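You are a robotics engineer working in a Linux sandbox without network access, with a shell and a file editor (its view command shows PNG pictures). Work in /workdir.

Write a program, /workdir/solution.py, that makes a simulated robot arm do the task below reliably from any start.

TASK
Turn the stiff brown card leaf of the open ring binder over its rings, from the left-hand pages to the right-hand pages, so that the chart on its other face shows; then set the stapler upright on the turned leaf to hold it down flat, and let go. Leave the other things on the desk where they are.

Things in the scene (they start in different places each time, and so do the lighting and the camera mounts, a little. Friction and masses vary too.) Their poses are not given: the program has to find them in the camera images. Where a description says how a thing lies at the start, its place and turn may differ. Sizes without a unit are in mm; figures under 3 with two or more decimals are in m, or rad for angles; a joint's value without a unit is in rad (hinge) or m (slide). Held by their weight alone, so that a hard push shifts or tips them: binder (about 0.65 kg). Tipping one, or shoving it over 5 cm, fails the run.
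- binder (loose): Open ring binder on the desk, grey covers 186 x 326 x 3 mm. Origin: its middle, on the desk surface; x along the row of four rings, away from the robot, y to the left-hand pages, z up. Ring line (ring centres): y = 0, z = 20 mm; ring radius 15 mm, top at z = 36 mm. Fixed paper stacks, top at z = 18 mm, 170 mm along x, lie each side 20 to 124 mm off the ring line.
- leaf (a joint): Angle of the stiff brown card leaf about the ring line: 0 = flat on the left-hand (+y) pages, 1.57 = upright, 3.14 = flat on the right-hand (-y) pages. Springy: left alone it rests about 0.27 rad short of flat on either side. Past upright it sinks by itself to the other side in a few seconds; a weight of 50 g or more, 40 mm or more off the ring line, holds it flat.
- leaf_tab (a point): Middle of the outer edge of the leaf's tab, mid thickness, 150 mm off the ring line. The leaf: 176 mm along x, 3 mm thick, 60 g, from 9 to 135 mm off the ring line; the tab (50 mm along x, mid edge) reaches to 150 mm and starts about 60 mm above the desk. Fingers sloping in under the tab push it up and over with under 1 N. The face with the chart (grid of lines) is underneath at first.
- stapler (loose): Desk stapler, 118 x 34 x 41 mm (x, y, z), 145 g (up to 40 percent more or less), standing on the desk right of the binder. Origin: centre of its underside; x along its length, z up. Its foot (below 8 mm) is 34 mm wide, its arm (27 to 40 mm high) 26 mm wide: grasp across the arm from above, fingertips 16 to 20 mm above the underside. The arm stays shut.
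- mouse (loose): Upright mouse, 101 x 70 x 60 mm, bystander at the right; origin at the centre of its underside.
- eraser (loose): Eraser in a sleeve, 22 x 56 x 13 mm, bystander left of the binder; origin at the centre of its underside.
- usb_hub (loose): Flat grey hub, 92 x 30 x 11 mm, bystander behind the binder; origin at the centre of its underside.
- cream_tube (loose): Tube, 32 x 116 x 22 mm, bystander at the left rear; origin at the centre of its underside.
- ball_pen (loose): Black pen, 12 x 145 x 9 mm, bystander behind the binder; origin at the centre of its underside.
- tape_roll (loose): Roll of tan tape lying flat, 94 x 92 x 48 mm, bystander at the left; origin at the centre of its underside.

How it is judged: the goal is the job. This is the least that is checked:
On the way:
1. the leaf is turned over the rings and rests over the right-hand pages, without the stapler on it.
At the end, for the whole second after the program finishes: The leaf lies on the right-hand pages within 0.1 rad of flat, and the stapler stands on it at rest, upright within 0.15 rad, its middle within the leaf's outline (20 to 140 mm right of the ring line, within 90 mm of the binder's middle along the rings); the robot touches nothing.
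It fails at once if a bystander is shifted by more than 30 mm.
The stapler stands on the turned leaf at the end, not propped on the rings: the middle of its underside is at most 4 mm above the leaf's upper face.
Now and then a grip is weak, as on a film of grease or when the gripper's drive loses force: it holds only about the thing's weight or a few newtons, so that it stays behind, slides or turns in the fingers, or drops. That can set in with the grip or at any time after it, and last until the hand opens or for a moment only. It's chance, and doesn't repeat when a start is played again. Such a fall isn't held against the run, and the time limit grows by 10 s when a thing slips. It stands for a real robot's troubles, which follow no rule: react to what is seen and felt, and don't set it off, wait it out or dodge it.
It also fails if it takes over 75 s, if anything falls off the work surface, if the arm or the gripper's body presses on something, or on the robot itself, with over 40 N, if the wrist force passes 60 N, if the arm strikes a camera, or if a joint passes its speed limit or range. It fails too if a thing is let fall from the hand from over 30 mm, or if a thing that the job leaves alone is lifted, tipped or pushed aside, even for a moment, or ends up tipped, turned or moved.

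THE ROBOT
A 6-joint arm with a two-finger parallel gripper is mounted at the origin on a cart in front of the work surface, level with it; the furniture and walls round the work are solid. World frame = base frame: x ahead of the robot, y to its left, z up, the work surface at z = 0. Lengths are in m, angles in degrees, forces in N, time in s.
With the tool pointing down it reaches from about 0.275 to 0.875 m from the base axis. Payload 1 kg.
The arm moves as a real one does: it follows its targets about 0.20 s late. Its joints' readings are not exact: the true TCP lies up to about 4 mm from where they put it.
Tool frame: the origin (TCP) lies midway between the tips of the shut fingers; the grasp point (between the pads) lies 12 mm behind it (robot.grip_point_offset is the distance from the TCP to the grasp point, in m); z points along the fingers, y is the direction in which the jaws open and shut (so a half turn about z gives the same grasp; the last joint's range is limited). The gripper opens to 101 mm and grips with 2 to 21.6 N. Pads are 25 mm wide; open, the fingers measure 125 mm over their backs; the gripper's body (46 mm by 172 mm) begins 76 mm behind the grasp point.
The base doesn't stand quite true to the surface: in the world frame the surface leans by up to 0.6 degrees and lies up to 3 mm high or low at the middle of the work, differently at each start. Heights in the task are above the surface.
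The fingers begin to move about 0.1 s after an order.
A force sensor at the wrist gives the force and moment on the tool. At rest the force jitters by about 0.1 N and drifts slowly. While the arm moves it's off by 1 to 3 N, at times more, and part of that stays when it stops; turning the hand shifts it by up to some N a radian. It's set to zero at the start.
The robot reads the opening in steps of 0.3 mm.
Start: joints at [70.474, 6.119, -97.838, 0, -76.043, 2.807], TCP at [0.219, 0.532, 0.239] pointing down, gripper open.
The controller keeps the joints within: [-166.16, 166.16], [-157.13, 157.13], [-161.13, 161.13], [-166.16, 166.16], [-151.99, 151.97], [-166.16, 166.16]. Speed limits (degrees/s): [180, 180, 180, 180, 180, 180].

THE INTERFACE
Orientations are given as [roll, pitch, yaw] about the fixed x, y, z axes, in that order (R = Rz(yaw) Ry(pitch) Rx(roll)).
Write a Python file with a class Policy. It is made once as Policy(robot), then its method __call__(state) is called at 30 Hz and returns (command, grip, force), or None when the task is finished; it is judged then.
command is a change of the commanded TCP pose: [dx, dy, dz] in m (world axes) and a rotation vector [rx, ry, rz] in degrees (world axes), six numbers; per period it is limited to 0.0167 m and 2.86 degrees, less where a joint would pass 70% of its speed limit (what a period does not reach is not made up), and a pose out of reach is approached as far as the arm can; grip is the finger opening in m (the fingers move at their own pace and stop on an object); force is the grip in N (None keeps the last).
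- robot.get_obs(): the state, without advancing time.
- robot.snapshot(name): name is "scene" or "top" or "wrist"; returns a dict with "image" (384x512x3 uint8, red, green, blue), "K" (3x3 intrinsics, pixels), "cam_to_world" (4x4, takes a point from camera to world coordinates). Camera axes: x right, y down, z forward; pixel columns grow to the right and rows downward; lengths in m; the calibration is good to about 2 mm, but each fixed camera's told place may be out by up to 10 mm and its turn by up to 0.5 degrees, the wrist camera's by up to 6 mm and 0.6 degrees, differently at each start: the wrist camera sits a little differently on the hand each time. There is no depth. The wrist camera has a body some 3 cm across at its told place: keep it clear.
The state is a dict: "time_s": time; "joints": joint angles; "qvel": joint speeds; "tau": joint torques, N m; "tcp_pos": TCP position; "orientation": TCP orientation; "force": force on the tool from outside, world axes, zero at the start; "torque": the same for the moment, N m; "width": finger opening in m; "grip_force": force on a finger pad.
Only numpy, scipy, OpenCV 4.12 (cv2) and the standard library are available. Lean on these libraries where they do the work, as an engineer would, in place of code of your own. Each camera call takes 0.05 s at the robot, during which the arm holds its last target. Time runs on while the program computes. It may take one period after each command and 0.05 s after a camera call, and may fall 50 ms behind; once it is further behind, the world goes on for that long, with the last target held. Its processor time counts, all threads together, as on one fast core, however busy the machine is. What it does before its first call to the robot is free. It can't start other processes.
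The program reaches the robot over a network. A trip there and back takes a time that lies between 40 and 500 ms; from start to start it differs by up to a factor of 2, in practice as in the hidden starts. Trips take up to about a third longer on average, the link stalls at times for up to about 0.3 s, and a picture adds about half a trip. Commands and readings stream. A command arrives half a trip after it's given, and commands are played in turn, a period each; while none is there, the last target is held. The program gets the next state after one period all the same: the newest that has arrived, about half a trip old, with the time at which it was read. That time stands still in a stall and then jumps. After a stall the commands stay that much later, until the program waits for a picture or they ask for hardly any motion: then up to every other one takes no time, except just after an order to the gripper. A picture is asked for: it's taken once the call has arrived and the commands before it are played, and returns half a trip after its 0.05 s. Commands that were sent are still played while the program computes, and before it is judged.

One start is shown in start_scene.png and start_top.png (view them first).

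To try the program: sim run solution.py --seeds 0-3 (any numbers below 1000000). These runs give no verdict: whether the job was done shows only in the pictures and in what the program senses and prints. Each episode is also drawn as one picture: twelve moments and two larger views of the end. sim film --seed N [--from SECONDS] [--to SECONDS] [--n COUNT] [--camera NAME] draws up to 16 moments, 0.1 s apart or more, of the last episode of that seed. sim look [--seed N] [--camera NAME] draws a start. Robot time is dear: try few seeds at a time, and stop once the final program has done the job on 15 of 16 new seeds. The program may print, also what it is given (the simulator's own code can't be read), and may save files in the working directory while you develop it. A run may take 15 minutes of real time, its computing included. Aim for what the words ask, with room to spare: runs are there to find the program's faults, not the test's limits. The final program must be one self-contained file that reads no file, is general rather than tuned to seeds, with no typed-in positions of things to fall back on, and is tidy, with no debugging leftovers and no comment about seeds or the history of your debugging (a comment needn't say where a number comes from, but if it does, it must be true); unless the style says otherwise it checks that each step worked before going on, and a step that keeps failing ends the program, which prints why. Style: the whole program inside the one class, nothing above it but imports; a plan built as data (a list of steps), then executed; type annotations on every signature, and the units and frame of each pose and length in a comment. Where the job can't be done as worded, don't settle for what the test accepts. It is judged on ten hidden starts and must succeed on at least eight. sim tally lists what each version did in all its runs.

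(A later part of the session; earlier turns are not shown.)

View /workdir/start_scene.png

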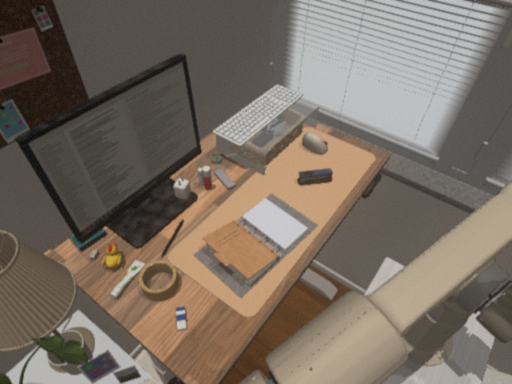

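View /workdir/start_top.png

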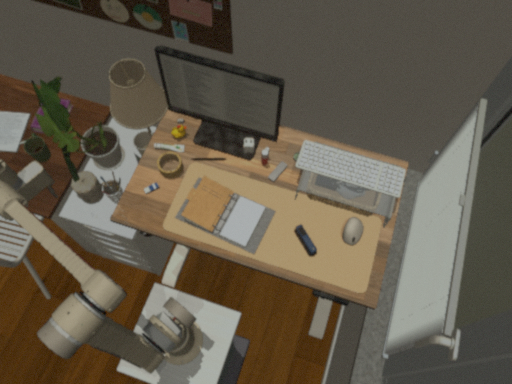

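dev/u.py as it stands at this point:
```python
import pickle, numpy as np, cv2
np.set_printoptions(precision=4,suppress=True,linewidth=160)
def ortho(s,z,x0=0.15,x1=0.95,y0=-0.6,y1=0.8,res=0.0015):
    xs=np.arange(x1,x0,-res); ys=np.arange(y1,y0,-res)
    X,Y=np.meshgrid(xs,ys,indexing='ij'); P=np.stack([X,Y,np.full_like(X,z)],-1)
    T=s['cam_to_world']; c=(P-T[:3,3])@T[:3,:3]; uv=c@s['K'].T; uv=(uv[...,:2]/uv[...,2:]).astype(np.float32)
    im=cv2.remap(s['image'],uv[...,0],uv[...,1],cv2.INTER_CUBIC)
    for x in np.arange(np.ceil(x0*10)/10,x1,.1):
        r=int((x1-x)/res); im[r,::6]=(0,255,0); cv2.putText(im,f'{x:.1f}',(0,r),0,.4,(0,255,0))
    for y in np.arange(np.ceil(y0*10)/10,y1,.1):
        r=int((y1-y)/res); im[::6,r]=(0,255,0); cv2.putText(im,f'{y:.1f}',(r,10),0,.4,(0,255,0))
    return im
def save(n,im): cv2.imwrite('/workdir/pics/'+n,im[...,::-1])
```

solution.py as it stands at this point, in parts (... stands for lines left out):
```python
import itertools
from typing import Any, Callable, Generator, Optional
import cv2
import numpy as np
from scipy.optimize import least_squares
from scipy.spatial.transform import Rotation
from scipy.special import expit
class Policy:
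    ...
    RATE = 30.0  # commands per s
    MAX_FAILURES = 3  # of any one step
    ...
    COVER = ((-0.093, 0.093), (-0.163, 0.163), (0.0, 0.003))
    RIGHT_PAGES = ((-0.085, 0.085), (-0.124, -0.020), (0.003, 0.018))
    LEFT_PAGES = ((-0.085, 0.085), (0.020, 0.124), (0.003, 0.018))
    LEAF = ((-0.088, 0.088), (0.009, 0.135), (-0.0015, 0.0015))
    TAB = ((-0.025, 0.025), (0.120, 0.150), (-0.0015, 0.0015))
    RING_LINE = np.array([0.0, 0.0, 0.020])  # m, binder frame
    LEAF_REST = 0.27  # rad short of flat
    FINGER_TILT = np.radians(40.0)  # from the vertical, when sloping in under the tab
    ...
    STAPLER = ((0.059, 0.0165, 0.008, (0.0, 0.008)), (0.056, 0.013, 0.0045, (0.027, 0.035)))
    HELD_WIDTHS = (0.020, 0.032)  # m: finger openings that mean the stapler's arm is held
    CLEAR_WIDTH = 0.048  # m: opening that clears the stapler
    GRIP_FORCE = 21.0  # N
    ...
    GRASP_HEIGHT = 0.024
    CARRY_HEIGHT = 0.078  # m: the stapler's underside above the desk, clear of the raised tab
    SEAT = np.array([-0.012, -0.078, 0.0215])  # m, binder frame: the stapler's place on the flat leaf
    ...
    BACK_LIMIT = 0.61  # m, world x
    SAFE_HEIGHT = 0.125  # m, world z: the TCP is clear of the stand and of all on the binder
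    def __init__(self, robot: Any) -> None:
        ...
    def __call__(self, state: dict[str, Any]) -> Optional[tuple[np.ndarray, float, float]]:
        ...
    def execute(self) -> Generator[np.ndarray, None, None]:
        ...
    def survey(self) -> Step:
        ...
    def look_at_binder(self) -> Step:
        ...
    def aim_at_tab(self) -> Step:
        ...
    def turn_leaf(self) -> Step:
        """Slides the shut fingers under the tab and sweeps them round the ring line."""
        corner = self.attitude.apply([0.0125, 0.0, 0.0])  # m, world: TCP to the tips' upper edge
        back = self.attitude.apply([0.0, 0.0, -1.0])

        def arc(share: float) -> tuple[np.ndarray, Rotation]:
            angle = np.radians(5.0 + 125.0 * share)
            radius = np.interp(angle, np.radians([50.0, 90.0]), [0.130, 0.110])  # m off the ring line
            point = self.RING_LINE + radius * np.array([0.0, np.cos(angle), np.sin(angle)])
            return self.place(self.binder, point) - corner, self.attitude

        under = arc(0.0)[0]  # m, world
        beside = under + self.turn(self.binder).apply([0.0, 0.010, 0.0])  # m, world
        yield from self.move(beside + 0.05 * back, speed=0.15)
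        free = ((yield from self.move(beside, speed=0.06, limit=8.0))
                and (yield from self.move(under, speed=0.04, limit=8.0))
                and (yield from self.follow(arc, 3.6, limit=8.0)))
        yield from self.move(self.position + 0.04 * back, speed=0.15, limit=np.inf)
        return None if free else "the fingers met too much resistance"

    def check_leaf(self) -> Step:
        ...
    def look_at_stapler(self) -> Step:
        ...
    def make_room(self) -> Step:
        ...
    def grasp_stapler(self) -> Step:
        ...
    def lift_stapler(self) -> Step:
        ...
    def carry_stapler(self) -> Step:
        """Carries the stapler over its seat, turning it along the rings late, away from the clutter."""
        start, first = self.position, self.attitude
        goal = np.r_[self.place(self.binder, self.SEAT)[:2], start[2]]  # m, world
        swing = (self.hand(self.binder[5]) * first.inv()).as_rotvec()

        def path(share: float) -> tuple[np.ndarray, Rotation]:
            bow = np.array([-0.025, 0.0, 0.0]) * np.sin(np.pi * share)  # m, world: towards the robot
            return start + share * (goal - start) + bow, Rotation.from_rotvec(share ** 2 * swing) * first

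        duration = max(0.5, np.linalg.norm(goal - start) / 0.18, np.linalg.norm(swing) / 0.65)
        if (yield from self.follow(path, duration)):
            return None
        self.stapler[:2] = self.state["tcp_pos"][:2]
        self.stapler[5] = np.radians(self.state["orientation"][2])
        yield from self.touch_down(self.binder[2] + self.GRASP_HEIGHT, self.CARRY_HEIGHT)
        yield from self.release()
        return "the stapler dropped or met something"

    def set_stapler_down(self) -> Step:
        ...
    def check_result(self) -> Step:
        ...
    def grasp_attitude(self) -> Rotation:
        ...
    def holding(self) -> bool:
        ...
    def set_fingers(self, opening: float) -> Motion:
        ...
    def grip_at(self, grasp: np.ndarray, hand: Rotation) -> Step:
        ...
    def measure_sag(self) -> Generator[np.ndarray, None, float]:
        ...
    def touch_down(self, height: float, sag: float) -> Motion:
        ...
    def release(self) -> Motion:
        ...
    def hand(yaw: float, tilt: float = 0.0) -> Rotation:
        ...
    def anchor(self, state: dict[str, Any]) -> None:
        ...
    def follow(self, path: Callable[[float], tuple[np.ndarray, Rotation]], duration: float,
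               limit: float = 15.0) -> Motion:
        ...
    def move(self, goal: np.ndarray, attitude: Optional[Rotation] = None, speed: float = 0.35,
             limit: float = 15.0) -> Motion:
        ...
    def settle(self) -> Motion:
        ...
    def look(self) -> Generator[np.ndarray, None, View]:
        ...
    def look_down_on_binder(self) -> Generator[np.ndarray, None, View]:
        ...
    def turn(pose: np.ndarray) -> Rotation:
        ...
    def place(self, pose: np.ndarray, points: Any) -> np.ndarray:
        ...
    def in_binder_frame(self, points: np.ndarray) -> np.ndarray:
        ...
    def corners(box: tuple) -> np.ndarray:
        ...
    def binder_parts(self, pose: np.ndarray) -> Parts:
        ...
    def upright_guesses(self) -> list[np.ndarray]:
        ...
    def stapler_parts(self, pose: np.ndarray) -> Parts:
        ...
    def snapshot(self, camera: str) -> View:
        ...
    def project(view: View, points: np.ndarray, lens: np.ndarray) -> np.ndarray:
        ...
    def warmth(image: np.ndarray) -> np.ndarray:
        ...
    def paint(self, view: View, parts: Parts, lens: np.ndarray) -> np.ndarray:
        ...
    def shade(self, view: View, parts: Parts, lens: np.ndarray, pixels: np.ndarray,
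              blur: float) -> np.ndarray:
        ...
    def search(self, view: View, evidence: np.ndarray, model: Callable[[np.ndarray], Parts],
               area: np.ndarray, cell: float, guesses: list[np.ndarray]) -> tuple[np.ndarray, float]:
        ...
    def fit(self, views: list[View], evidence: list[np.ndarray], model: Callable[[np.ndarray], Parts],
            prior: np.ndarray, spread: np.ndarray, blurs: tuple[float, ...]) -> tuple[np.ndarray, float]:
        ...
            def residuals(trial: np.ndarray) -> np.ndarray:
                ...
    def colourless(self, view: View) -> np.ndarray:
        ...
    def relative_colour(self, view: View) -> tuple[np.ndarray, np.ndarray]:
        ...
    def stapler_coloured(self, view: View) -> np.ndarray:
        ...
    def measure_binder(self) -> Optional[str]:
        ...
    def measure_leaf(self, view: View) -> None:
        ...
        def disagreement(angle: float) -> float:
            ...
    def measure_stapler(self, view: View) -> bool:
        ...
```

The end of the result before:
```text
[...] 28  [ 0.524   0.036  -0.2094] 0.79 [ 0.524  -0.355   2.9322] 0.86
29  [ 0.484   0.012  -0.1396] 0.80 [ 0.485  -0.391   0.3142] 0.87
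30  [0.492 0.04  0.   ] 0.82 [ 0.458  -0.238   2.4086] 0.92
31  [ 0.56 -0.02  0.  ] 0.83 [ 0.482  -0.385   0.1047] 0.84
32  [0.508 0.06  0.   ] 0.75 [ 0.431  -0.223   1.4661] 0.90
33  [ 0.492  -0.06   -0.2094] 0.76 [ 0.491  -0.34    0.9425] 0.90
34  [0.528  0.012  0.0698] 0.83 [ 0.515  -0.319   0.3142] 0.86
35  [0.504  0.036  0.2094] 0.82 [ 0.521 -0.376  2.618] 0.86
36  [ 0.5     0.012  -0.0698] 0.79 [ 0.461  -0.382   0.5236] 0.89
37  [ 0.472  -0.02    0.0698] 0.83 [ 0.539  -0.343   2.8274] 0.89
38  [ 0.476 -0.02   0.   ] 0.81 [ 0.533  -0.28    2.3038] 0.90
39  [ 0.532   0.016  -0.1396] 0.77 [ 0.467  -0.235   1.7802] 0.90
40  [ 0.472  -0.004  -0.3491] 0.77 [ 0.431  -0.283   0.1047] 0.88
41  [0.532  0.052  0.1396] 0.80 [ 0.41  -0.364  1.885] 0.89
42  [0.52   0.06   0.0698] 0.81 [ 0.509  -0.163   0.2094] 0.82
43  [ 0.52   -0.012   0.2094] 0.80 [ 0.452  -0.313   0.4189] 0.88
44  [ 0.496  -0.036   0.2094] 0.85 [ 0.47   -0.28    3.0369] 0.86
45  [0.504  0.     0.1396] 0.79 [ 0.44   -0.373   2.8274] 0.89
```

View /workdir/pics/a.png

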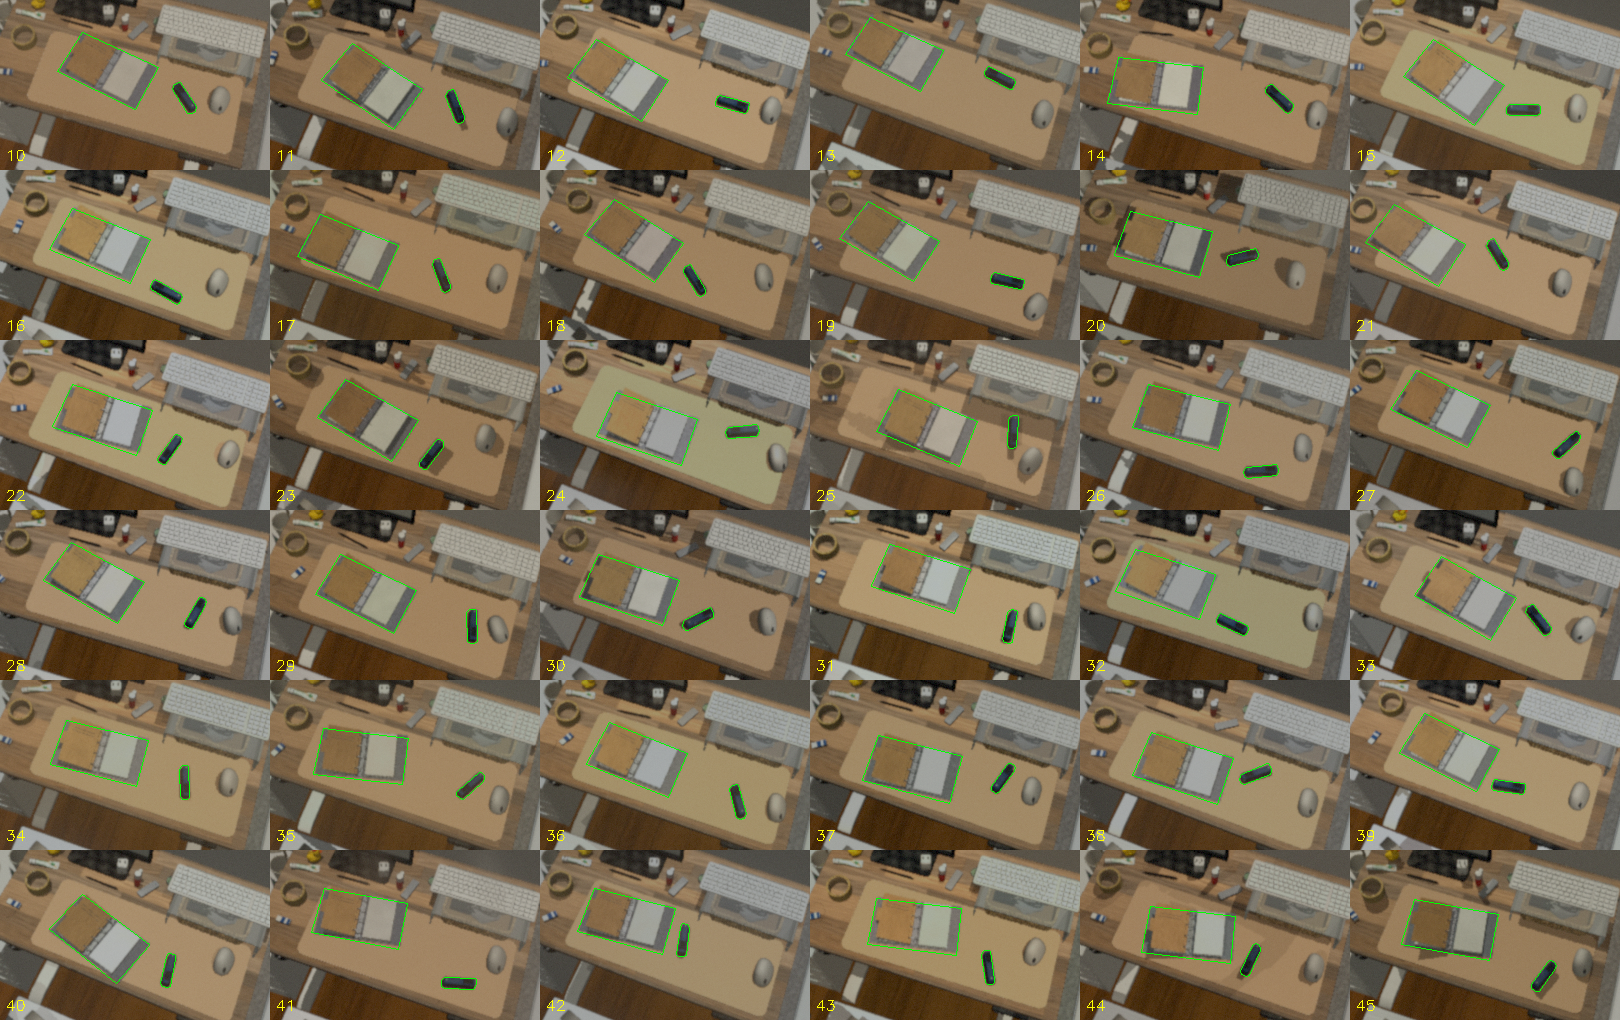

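```bash
cd /workdir; python3 - <<'E'
s=open('solution.py').read()
def rep(a,b):
    global s
    assert s.count(a)==1,a
    s=s.replace(a,b)
rep('''            bow = np.array([-0.025, 0.0, 0.0]) * np.sin(np.pi * share)  # m, world: towards the robot
            return start + share * (goal - start) + bow, Rotation.from_rotvec(share ** 2 * swing) * first
''','''            return (start + share * (goal - start) - [bow * np.sin(np.pi * share), 0.0, 0.0],
                    Rotation.from_rotvec(share ** 2 * swing) * first)
''')
rep('''        swing = (self.hand(self.binder[5]) * first.inv()).as_rotvec()
''','''        bow = max(0.0, (start[0] + goal[0]) / 2 + 0.09 - self.BACK_LIMIT)  # m, towards the robot
        swing = (self.hand(self.binder[5]) * first.inv()).as_rotvec()
''')
rep("turning it along the rings late, away from the clutter.","clear of the stand, and turns it along the rings.")
open('solution.py','w').write(s)
E
cat solution.py dev/wrap.py > dev/run.py; sim run dev/run.py --seeds 13,25,41,42 | grep -v "^ *search\|survey\|the binder:\|the tab:"
```

```text
seed 13: ran (45.13 s, 0.67 s of it while the program computed)
  peaks (forces smoothed over 0.04 s; joint_speed as a share of its limit): {'wrist_N': 9.99, 'joint_speed': 0.56}
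  printed:
    tag 74454828
       fit [ 0.5479  0.0871  0.0007  0.0003  0.0006 -0.1274  0.2337] 0.032
       fit [ 0.5471  0.0929 -0.001   0.0011  0.0077 -0.132   0.2466  0.003  -0.0001 -0.0002  0.0017  0.007  -0.0022  0.003 ] 0.041
    [6.8] turn the leaf: dF 1.6 w 0.0005 j [  25.   20. -108.  -37.  -74.  133.]
       fit [ 0.5472  0.093   0.0001  0.0011  0.0077 -0.1311  2.8469] 0.034
    [14.0] check the leaf: dF 2.2 w 0.0005 j [  14.   -2. -106.   -0.  -76.   22.]
       fit [ 0.5815 -0.3095 -0.0021  0.      0.      1.4347] 0.043
    [16.5] look at the stapler: dF 3.5 w 0.0480 j [-21.  20. -90.  -0. -70.  75.]
       fit [ 0.5423 -0.3098 -0.0018  0.      0.      1.4341] 0.053
    [19.2] make room to grasp: dF 3.5 w 0.0480 j [-23.  14. -98.   0. -68.  75.]
    [28.1] grasp the stapler: dF 1.7 w 0.0260 j [-27.  25. -99.  -0. -55.  71.]
       fit [ 0.5393 -0.3106  0.0804  0.      0.0092 -1.704 ] 0.028
       sag 0.0000
    [32.3] lift the stapler: dF 3.2 w 0.0260 j [-27.  19. -98.   0. -63.  71.]
    [33.6] carry the stapler: dF 3.6 w 0.0260 j [   3.    6. -113.    0.  -61.   21.]
       fit [ 0.5265  0.0163  0.0813  0.     -0.0054 -0.1302] 0.027
       sag 0.0000
       touch True exp 0.0445 got 0.0456
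    [36.4] set the stapler down: dF 11.7 w 0.0480 j [   5.    8. -113.    0.  -59.   12.]
       fit [0.5265 0.018  0.0218 0.001  0.0107 3.0139] 0.028
       fit [ 0.5471  0.0931 -0.0002  0.0011  0.0077 -0.1317  3.1431] 0.027
    [41.9] check the result: dF 3.4 w 0.0480 j [  14.   -2. -106.   -0.  -76.   22.]
    43.2 s: done.
seed 25: ran (35.44 s, 0.56 s of it while the program computed)
  peaks (forces smoothed over 0.04 s; joint_speed as a share of its limit): {'wrist_N': 7.39, 'joint_speed': 0.68}
  printed:
    tag c0755e46
       fit [ 0.4725 -0.0843  0.0001  0.0043  0.0017 -0.0636  0.2452] 0.037
       fit [ 0.4729 -0.0874 -0.0009 -0.0011  0.0093 -0.0686  0.2489 -0.0035  0.0019  0.002   0.0024 -0.0014 -0.0051  0.0088] 0.045
    [7.4] turn the leaf: dF 2.0 w 0.0005 j [   8.    6. -126.  -45.  -64.  124.]
       fit [ 0.4729 -0.0876  0.0001 -0.0011  0.0093 -0.0674  2.855 ] 0.038
    [14.6] check the leaf: dF 2.9 w 0.0005 j [  -7.  -13. -116.   -0.  -77.   -3.]
       fit [ 0.5433 -0.3968 -0.0014  0.      0.      0.2063] 0.066
    [17.1] look at the stapler: dF 2.9 w 0.0480 j [-37.  17. -94.   0. -69. -49.]
    [19.3] make room to grasp: dF 0.0 w 0.0480 j [-37.  17. -94.   0. -69. -49.]
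    [19.3] grasp the stapler: dF 2.3 w 0.0260 j [-34.  31. -91.  -0. -58. -46.]
       fit [ 0.5396 -0.3975  0.077   0.     -0.0077  0.2048] 0.025
       sag 0.0001
    [23.7] lift the stapler: dF 3.3 w 0.0260 j [-34.  25. -90.   0. -65. -46.]
    [25.1] carry the stapler: dF 3.5 w 0.0260 j [ -20.    5. -115.    0.  -60.  -21.]
       fit [ 0.4558 -0.1658  0.0791  0.      0.0059 -0.0625] 0.026
       sag 0.0000
       touch True exp 0.0448 got 0.0449
    [26.8] set the stapler down: dF 9.0 w 0.0480 j [ -17.    2. -119.   -0.  -59.  -13.]
       fit [ 0.4566 -0.1639  0.0231  0.006   0.0048  3.0794] 0.028
       fit [ 0.4728 -0.0874 -0.0006 -0.0011  0.0093 -0.0676  3.1366] 0.03
    [32.4] check the result: dF 4.1 w 0.0480 j [  -7.  -13. -116.   -0.  -77.   -3.]
    33.7 s: done.
seed 41: ran (35.78 s, 0.57 s of it while the program computed)
  peaks (forces smoothed over 0.04 s; joint_speed as a share of its limit): {'wrist_N': 6.3, 'joint_speed': 0.64}
  printed:
    tag eac3418b
       fit [ 0.5476  0.0444  0.0015 -0.0042  0.0023  0.1896  0.2932] 0.033
       fit [ 0.546   0.046   0.0007 -0.0037  0.0036  0.1871  0.2983  0.0002 -0.0007 -0.0007 -0.0007  0.0068  0.0004 -0.0019] 0.046
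    [6.9] turn the leaf: dF 2.8 w 0.0005 j [  21.   16. -114.  -44.  -67.  124.]
       fit [ 0.546   0.0458  0.0016 -0.0037  0.0036  0.1897  2.8585] 0.031
    [14.0] check the leaf: dF 3.1 w 0.0005 j [   8.   -3. -107.   -0.  -76.   -3.]
       fit [ 0.42   -0.3729  0.0028  0.      0.      1.8429] 0.051
    [16.5] look at the stapler: dF 3.9 w 0.0480 j [ -36.    1. -112.   -0.  -67.   36.]
    [19.1] make room to grasp: dF 0.0 w 0.0480 j [ -36.    1. -112.   -0.  -67.   36.]
    [19.1] grasp the stapler: dF 1.9 w 0.0260 j [ -39.   17. -109.   -0.  -53.   36.]
       fit [ 0.4194 -0.3735  0.0861  0.      0.0734 -1.293 ] 0.023
       sag 0.0000
    [23.2] lift the stapler: dF 3.4 w 0.0260 j [ -39.   11. -107.    0.  -61.   36.]
    [24.5] carry the stapler: dF 3.0 w 0.0260 j [  -3.    9. -110.    0.  -61.   -1.]
       fit [ 0.5492 -0.0335  0.0868  0.      0.0768  0.1887] 0.019
       sag 0.0000
       touch True exp 0.0465 got 0.0458
    [27.1] set the stapler down: dF 10.4 w 0.0480 j [  -1.   10. -109.    0.  -61.  -11.]
       fit [ 0.5474 -0.0318  0.0222 -0.0023  0.0261  0.1827] 0.033
       fit [ 0.546   0.0459  0.0012 -0.0037  0.0036  0.189   3.1418] 0.027
    [32.8] check the result: dF 2.3 w 0.0480 j [   8.   -3. -107.    0.  -76.   -3.]
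    34.0 s: done.
seed 42: ran (35.92 s, 0.63 s of it while the program computed)
  peaks (forces smoothed over 0.04 s; joint_speed as a share of its limit): {'wrist_N': 12.01, 'joint_speed': 0.63}
  printed:
    tag decbc6d2
       fit [ 0.5166  0.0417  0.0006  0.005  -0.0015  0.1224  0.2578] 0.031
       fit [ 0.5157  0.0417  0.0003  0.0041  0.0039  0.1143  0.2497 -0.0022  0.0008  0.0005  0.0052  0.0023 -0.005  -0.0015] 0.052
    [7.2] turn the leaf: dF 2.1 w 0.0005 j [  21.   13. -117.  -42.  -68.  127.]
       fit [0.5157 0.0416 0.0012 0.0041 0.0039 0.1164 2.848 ] 0.04
    [14.4] check the leaf: dF 2.6 w 0.0005 j [   8.   -8. -111.   -0.  -76.    1.]
       fit [ 0.5065 -0.1859 -0.0005  0.      0.      0.2105] 0.042
    [17.1] look at the stapler: dF 3.5 w 0.0480 j [ -20.    0. -113.    0.  -67.  -32.]
    [19.2] make room to grasp: dF 0.0 w 0.0480 j [ -20.    0. -113.    0.  -67.  -32.]
    [19.2] grasp the stapler: dF 1.9 w 0.0260 j [ -17.   15. -113.   -0.  -52.  -29.]
       fit [ 0.5065 -0.1862  0.0782  0.     -0.0107  0.2117] 0.027
       sag 0.0004
    [23.9] lift the stapler: dF 2.7 w 0.0260 j [ -17.    9. -111.    0.  -61.  -29.]
    [25.3] carry the stapler: dF 1.9 w 0.0260 j [  -9.    6. -113.   -0.  -61.  -20.]
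       fit [ 0.5134 -0.0382  0.0802  0.     -0.0015  0.1161] 0.025
       sag 0.0000
       touch True exp 0.0455 got 0.0459
    [26.5] set the stapler down: dF 15.0 w 0.0480 j [  -1.    8. -115.   -0.  -57.   -8.]
       fit [ 0.5129 -0.0364  0.0231  0.0036 -0.0086  0.1188] 0.025
       fit [0.5156 0.0418 0.0008 0.0041 0.0039 0.1159 3.1369] 0.028
    [32.5] check the result: dF 3.7 w 0.0480 j [   8.   -7. -111.    0.  -76.    1.]
    34.0 s: done.
seed 13 drawn, picture: /workdir/pics/film_17_13.png
seed 25 drawn, picture: /workdir/pics/film_17_25.png
seed 41 drawn, picture: /workdir/pics/film_17_41.png
seed 42 drawn, picture: /workdir/pics/film_17_42.png
4 run
```

```bash
cd /workdir; sim film --seed 13 --from 22 --to 27 --n 8 --camera wrist
```

View /workdir/pics/film_17_13.png

```bash
cd /workdir/dev; python3 -c "
from u import *
log,pics,fits=pickle.load(open('../data/r_decbc6d2.pkl','rb'))
for st,p,o,s in log[::3]:
  if 28.5<st['time_s']<32.5: print(round(st['time_s'],2),st['tcp_pos'],round(p[2],4),st['force'],st['width'])
"
```

```text
picture: /workdir/pics/part_3_13.png
```

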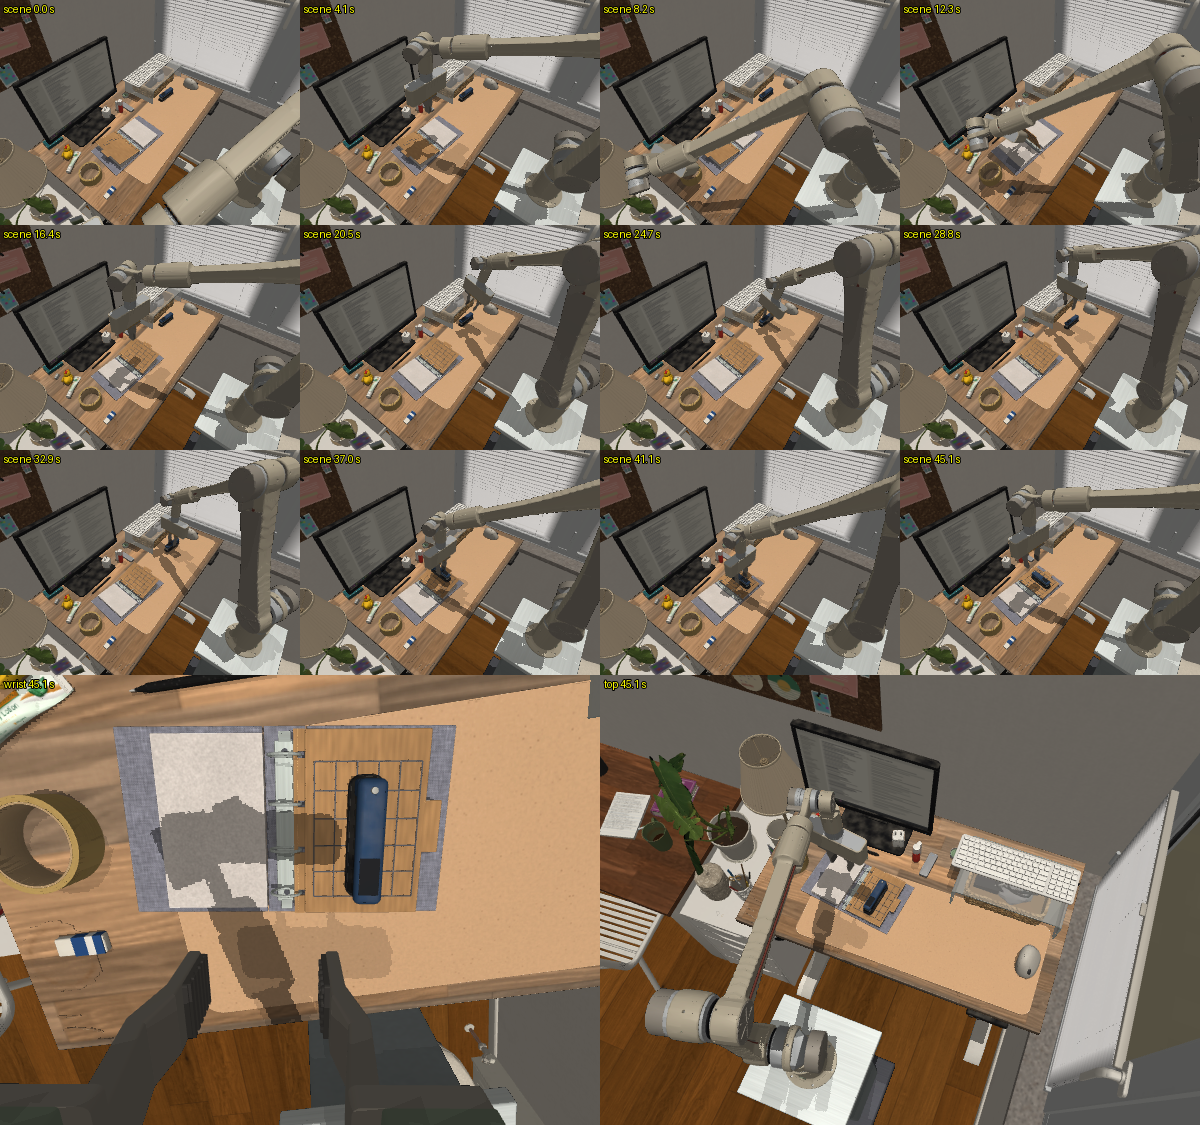

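```text
28.52 [ 0.5129 -0.0375  0.0619] 0.0525 [ 0.7873 -0.794  -1.5377] 0.02597
28.6 [ 0.5125 -0.0375  0.0576] 0.0525 [-0.667  -0.0821 -2.1807] 0.02597
28.72 [ 0.5127 -0.0375  0.0541] 0.0525 [-0.1541 -0.2519 -1.4632] 0.02597
28.82 [ 0.5129 -0.0375  0.0531] 0.0517 [ 0.074  -0.3432 -1.7528] 0.02597
28.92 [ 0.5131 -0.0375  0.0528] 0.0511 [-0.1636 -0.2584 -1.4062] 0.02597
29.01 [ 0.5132 -0.0375  0.0527] 0.0505 [-0.1025 -0.1576 -1.2565] 0.02597
29.1 [ 0.5132 -0.0375  0.0524] 0.0499 [-0.0561 -0.3842 -1.3936] 0.02597
29.22 [ 0.513  -0.0375  0.0517] 0.0493 [-0.2727  0.1145 -1.4881] 0.02597
29.26 [ 0.513  -0.0375  0.0514] 0.0487 [-0.2222  0.1929 -1.5128] 0.02597
29.26 [ 0.513  -0.0375  0.0514] 0.0481 [-0.2222  0.1929 -1.5128] 0.02597
29.51 [ 0.5128 -0.0375  0.0498] 0.0475 [-0.0397 -0.567  -1.636 ] 0.02597
29.62 [ 0.5128 -0.0375  0.0495] 0.0469 [ 0.0165 -0.3079 -1.6314] 0.02597
29.7 [ 0.5128 -0.0375  0.0494] 0.0463 [-0.0295 -0.0964 -1.6386] 0.02597
29.81 [ 0.5129 -0.0375  0.0491] 0.0457 [ 0.013  -0.0504 -1.4863] 0.02597
29.88 [ 0.5129 -0.0375  0.0488] 0.0451 [ 0.0502 -0.0595 -1.339 ] 0.02597
30.02 [ 0.5129 -0.0375  0.048 ] 0.0445 [ 0.0121 -0.3475 -1.5545] 0.02597
30.12 [ 0.5129 -0.0375  0.0474] 0.0439 [-0.2397 -0.1431 -1.5868] 0.02597
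30.21 [ 0.5129 -0.0374  0.0469] 0.0433 [ 0.0457 -0.212  -1.451 ] 0.02597
30.3 [ 0.5129 -0.0375  0.0463] 0.0427 [-0.165  -0.1328 -1.5612] 0.02597
30.42 [ 0.5129 -0.0375  0.0459] 0.0421 [-0.07    0.2655 -0.676 ] 0.02597
30.5 [ 0.513  -0.0375  0.0459] 0.0415 [-0.7498  0.2797  0.7188] 0.02597
30.62 [ 0.513  -0.0375  0.0458] 0.042 [-1.7598  0.1479  3.0357] 0.02597
30.72 [ 0.513  -0.0375  0.0458] 0.0434 [-2.9612  0.063   5.8684] 0.02597
30.78 [ 0.513  -0.0375  0.0458] 0.0449 [-3.4915  0.2268  7.1723] 0.02597
30.93 [ 0.513  -0.0375  0.0458] 0.0458 [-4.421   0.3297  9.0303] 0.02597
31.02 [ 0.513  -0.0375  0.0457] 0.0459 [-4.8909  0.3445 10.2505] 0.02597
31.12 [ 0.513  -0.0375  0.0457] 0.0459 [-5.138   0.4148 10.8405] 0.02597
31.22 [ 0.513  -0.0375  0.0457] 0.0459 [-4.9511  0.337  10.6045] 0.02597
31.32 [ 0.513  -0.0375  0.0458] 0.0459 [-3.8984  0.3069  8.1655] 0.02597
31.41 [ 0.513  -0.0375  0.0458] 0.0459 [-3.0263  0.1386  5.7123] 0.02597
31.51 [ 0.5147 -0.0375  0.0446] 0.0459 [ 0.6033 -0.5835 -0.2627] 0.03074
31.62 [ 0.513  -0.0373  0.0443] 0.0459 [ 0.4742 -0.3194 -0.7068] 0.044785
31.72 [ 0.5125 -0.0376  0.0446] 0.0486 [ 0.0516 -0.0072  0.1673] 0.047435
31.81 [ 0.5125 -0.0374  0.0446] 0.0566 [-0.4047 -0.1687 -0.1346] 0.047965
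31.92 [ 0.5127 -0.0373  0.045 ] 0.0686 [ 0.0152 -0.0571 -0.1343] 0.047965
32.02 [ 0.5124 -0.0375  0.045 ] 0.0829 [-0.1185 -0.4038 -0.1633] 0.047965
32.1 [ 0.5124 -0.0374  0.0452] 0.0977 [-0.2269  0.4115 -0.439 ] 0.047965
32.22 [ 0.5114 -0.0373  0.0473] 0.1107 [-0.139   0.6597  0.4745] 0.047965
32.29 [ 0.5115 -0.0375  0.0517] 0.1201 [-0.0142  0.7744  0.1214] 0.047965
32.38 [ 0.5122 -0.0374  0.0597] 0.1247 [-0.2693 -0.4066 -0.651 ] 0.047965
```

```bash
cd /workdir; python3 - <<'E'
s=open('solution.py').read()
def rep(a,b):
    global s
    assert s.count(a)==1,a
    s=s.replace(a,b)
rep("np.radians(5.0 + 125.0 * share)","np.radians(7.0 + 123.0 * share)")
rep("apply([0.0, 0.010, 0.0])","apply([0.0, 0.006, 0.0])")
open('solution.py','w').write(s)
E
cat > dev/drop.py <<'E'
    dropped=0
    def __call__(s,st):
        r=Wrapped.__call__(s,st)
        if r is None: return r
        if s.step=='carry the stapler' and not s.dropped:
            y=s.in_binder_frame(st['tcp_pos'])[1]
            if y>{'85976c51':-.225,'eac3418b':-.19,'c0755e46':-.13}.get(s.tag,-.2): s.dropped=1
        if 0<s.dropped<7: s.dropped+=1; return r[0],.04,r[2]
        return r
E
(cat solution.py dev/wrap.py; echo "Wrapped=Policy
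class Policy(Wrapped):"; cat dev/drop.py) > dev/run.py; sim run dev/run.py --seeds 20,41,25 | grep -v "survey\|the binder:\|the tab:"
```

```text
seed 20: ran (44.23 s, 0.78 s of it while the program computed)
  peaks (forces smoothed over 0.04 s; joint_speed as a share of its limit): {'wrist_N': 10.21, 'joint_speed': 0.61}
  printed:
       search [0.488 0.04  0.    0.    0.    0.    0.27 ] 0.82
       search [ 0.515  -0.262   0.      0.      0.      2.0944] 0.87
    tag 85976c51
       fit [0.4929 0.0485 0.0001 0.0008 0.0002 0.0212 0.289 ] 0.028
       fit [ 0.4946  0.0497 -0.0008 -0.      0.0005  0.0211  0.2836  0.0006  0.0013  0.0005 -0.0014  0.0005 -0.0001 -0.0059] 0.048
    [6.4] turn the leaf: dF 1.9 w 0.0005 j [  23.   13. -117.  -39.  -72.  132.]
       fit [ 0.4945  0.0496 -0.0002 -0.      0.0005  0.0217  2.8401] 0.032
    [13.7] check the leaf: dF 2.6 w 0.0005 j [  10.  -11. -114.   -0.  -77.    9.]
       search [ 0.514  -0.248   0.      0.      0.      2.0944] 0.93
       fit [ 0.5158 -0.2498 -0.0008  0.      0.      2.1339] 0.04
    [16.3] look at the stapler: dF 3.5 w 0.0480 j [ -21.    4. -108.   -0.  -67.   39.]
    [18.5] make room to grasp: dF 0.0 w 0.0480 j [ -21.    4. -108.   -0.  -67.   39.]
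    [18.5] grasp the stapler: dF 2.0 w 0.0260 j [ -23.   19. -108.   -0.  -53.   35.]
       fit [ 0.5149 -0.2506  0.0805  0.      0.0523 -1.0006] 0.024
       sag 0.0000
    [22.9] lift the stapler: dF 3.8 w 0.0260 j [ -23.   13. -106.    0.  -61.   35.]
       touch False exp 0.0232 got 0.1008
    [24.5] carry the stapler: dF 3.8 w 0.0480 j [  -0.    1. -118.    0.  -61.   -0.]
    27.5 s: 'carry the stapler' failed: the stapler dropped or met something
       search [ 0.4899 -0.0771 -0.0008  0.      0.      2.7227] 0.88
       fit [ 0.4941 -0.0799  0.0215 -0.0198 -0.0029  2.759 ] 0.064
    [27.5] look at the stapler: dF 3.8 w 0.0480 j [  -5.   -7. -120.    0.  -67.   20.]
    [28.6] make room to grasp: dF 0.0 w 0.0480 j [  -5.   -7. -120.    0.  -67.   20.]
    [28.6] grasp the stapler: dF 2.5 w 0.0260 j [  -6.    8. -118.   -0.  -54.   16.]
       fit [ 0.4931 -0.0801  0.0779  0.      0.044  -0.3837] 0.044
       sag 0.0018
    [32.9] lift the stapler: dF 3.6 w 0.0260 j [  -6.    4. -116.    0.  -60.   16.]
    [34.0] carry the stapler: dF 1.2 w 0.0260 j [  -4.    3. -117.   -0.  -60.   14.]
       fit [ 0.4841 -0.0298  0.0828  0.      0.0979  0.0346] 0.021
       sag 0.0003
       touch True exp 0.0447 got 0.0454
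    [35.0] set the stapler down: dF 11.9 w 0.0480 j [  -0.    3. -119.    0.  -58.   -1.]
       search [ 0.4832 -0.0266  0.0207  0.      0.      0.1047] 0.91
       fit [ 0.4831 -0.0273  0.0173  0.0207  0.0191  0.0201] 0.033
       fit [ 0.4946  0.0499 -0.0005 -0.      0.0005  0.0211  3.1387] 0.034
    [40.9] check the result: dF 2.4 w 0.0480 j [  10.  -11. -114.    0.  -77.    8.]
    42.2 s: done.
seed 41: ran (42.94 s, 0.78 s of it while the program computed)
  peaks (forces smoothed over 0.04 s; joint_speed as a share of its limit): {'wrist_N': 8.2, 'joint_speed': 0.64}
  printed:
       search [0.532  0.048  0.     0.     0.     0.1396 0.27  ] 0.8
       search [ 0.41  -0.37   0.     0.     0.     1.885] 0.9
    tag eac3418b
       fit [ 0.5476  0.0444  0.0015 -0.0042  0.0023  0.1896  0.2932] 0.033
       fit [ 0.546   0.046   0.0007 -0.0037  0.0035  0.1873  0.2984  0.0002 -0.0007 -0.0007 -0.0008  0.007   0.0004 -0.0016] 0.046
    [6.9] turn the leaf: dF 2.3 w 0.0005 j [  21.   16. -114.  -44.  -67.  124.]
       fit [ 0.546   0.0458  0.0016 -0.0037  0.0035  0.1893  2.8571] 0.03
    [14.0] check the leaf: dF 3.3 w 0.0005 j [   8.   -3. -107.   -0.  -76.   -3.]
       search [ 0.418 -0.371  0.     0.     0.     1.885] 0.92
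       fit [ 0.42   -0.3729  0.0028  0.      0.      1.8435] 0.051
    [16.5] look at the stapler: dF 4.0 w 0.0480 j [ -36.    1. -112.   -0.  -67.   36.]
    [19.1] make room to grasp: dF 0.0 w 0.0480 j [ -36.    1. -112.   -0.  -67.   36.]
    [19.1] grasp the stapler: dF 2.3 w 0.0260 j [ -39.   17. -109.   -0.  -53.   36.]
       fit [ 0.4193 -0.3736  0.0861  0.      0.0723 -1.2925] 0.023
       sag 0.0000
    [23.2] lift the stapler: dF 3.6 w 0.0260 j [ -39.   11. -107.    0.  -61.   36.]
       touch False exp 0.0247 got 0.1022
    [24.6] carry the stapler: dF 3.1 w 0.0480 j [  -1.   10. -109.    0.  -61.  -11.]
    27.9 s: 'carry the stapler' failed: the stapler dropped or met something
       search [ 0.5302 -0.077   0.0028  0.      0.      2.9322] 0.85
       fit [ 0.5352 -0.0783  0.0256  0.0219 -0.009   2.997 ] 0.046
    [27.9] look at the stapler: dF 1.9 w 0.0480 j [  -4.   -2. -115.    0.  -67.    3.]
    [29.3] make room to grasp: dF 0.0 w 0.0480 j [  -4.   -2. -115.    0.  -67.    3.]
    [29.3] grasp the stapler: dF 2.2 w 0.0260 j [  -5.   13. -112.   -0.  -55.    3.]
       fit [ 0.537  -0.0877  0.1084  0.      0.1107 -0.0683] 0.144
       sag 0.0000
    [33.0] lift the stapler: dF 4.3 w 0.0260 j [  -5.    9. -110.   -0.  -61.    3.]
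    [34.0] carry the stapler: dF 1.3 w 0.0260 j [  -3.    7. -112.   -0.  -61.    1.]
       fit [ 0.5489 -0.0333  0.0835  0.      0.081   0.1876] 0.018
       sag 0.0002
       touch True exp 0.0465 got 0.0495
    [34.8] set the stapler down: dF 9.8 w 0.0480 j [  -0.   11. -109.    0.  -60.  -11.]
       search [ 0.5478 -0.0309  0.0225  0.      0.      0.2094] 0.92
       fit [ 0.5476 -0.0321  0.0209  0.0015  0.0181  0.1855] 0.035
       fit [ 0.5461  0.0461  0.0011 -0.0037  0.0035  0.1898  3.1412] 0.029
    [39.9] check the result: dF 2.4 w 0.0480 j [   8.   -3. -107.    0.  -76.   -3.]
    41.2 s: done.
seed 25: ran (31.87 s, 0.54 s of it while the program computed)
  peaks (forces smoothed over 0.04 s; joint_speed as a share of its limit): {'wrist_N': 2.82, 'joint_speed': 0.68}
  printed:
       search [ 0.456  -0.092   0.      0.      0.     -0.0698  0.27  ] 0.83
       search [ 0.533  -0.397   0.      0.      0.      0.2094] 0.86
    tag c0755e46
       fit [ 0.4725 -0.0843  0.0001  0.0043  0.0017 -0.0636  0.2452] 0.037
       fit [ 0.4729 -0.0875 -0.0009 -0.0008  0.0098 -0.0692  0.2482 -0.0035  0.0019  0.0021  0.0025 -0.0015 -0.0053  0.0097] 0.046
    [7.4] turn the leaf: dF 2.2 w 0.0005 j [   8.    6. -126.  -45.  -63.  124.]
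       fit [ 0.4728 -0.0877  0.     -0.0008  0.0098 -0.0673  2.8562] 0.038
    [14.5] check the leaf: dF 2.2 w 0.0005 j [  -7.  -13. -116.   -0.  -77.   -3.]
       search [ 0.541  -0.398   0.      0.      0.      0.2094] 0.88
       fit [ 0.5433 -0.3968 -0.0016  0.      0.      0.2058] 0.068
    [17.1] look at the stapler: dF 2.7 w 0.0480 j [-37.  17. -94.   0. -69. -49.]
    [19.3] make room to grasp: dF 0.0 w 0.0480 j [-37.  17. -94.   0. -69. -49.]
    [19.3] grasp the stapler: dF 1.8 w 0.0260 j [-34.  31. -91.  -0. -58. -46.]
       fit [ 0.5396 -0.3975  0.0771  0.     -0.01    0.2027] 0.026
       sag 0.0000
    [23.6] lift the stapler: dF 3.4 w 0.0260 j [-34.  25. -90.  -0. -65. -46.]
    [25.1] carry the stapler: dF 2.6 w 0.0260 j [ -20.    5. -114.    0.  -60.  -21.]
       fit [ 0.4564 -0.1717  0.026   0.      0.1207 -0.0554] 0.02
       sag 0.0579
       touch False exp 0.0448 got 0.1008
    [26.8] set the stapler down: dF 2.2 w 0.0480 j [ -17.    1. -119.   -0.  -61.  -13.]
       search [ 0.4546 -0.1686  0.0208  0.      0.      3.0369] 0.91
       fit [ 0.4567 -0.1699  0.024   0.0066  0.0057  3.0847] 0.03
       fit [ 0.4728 -0.0873 -0.0007 -0.0008  0.0098 -0.0675  3.1363] 0.03
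    [28.8] check the result: dF 3.0 w 0.0480 j [  -7.  -13. -116.    0.  -77.   -3.]
    30.1 s: done.
seed 20 drawn, picture: /workdir/pics/film_20_20.png
seed 25 drawn, picture: /workdir/pics/film_20_25.png
seed 41 drawn, picture: /workdir/pics/film_20_41.png
3 run
```

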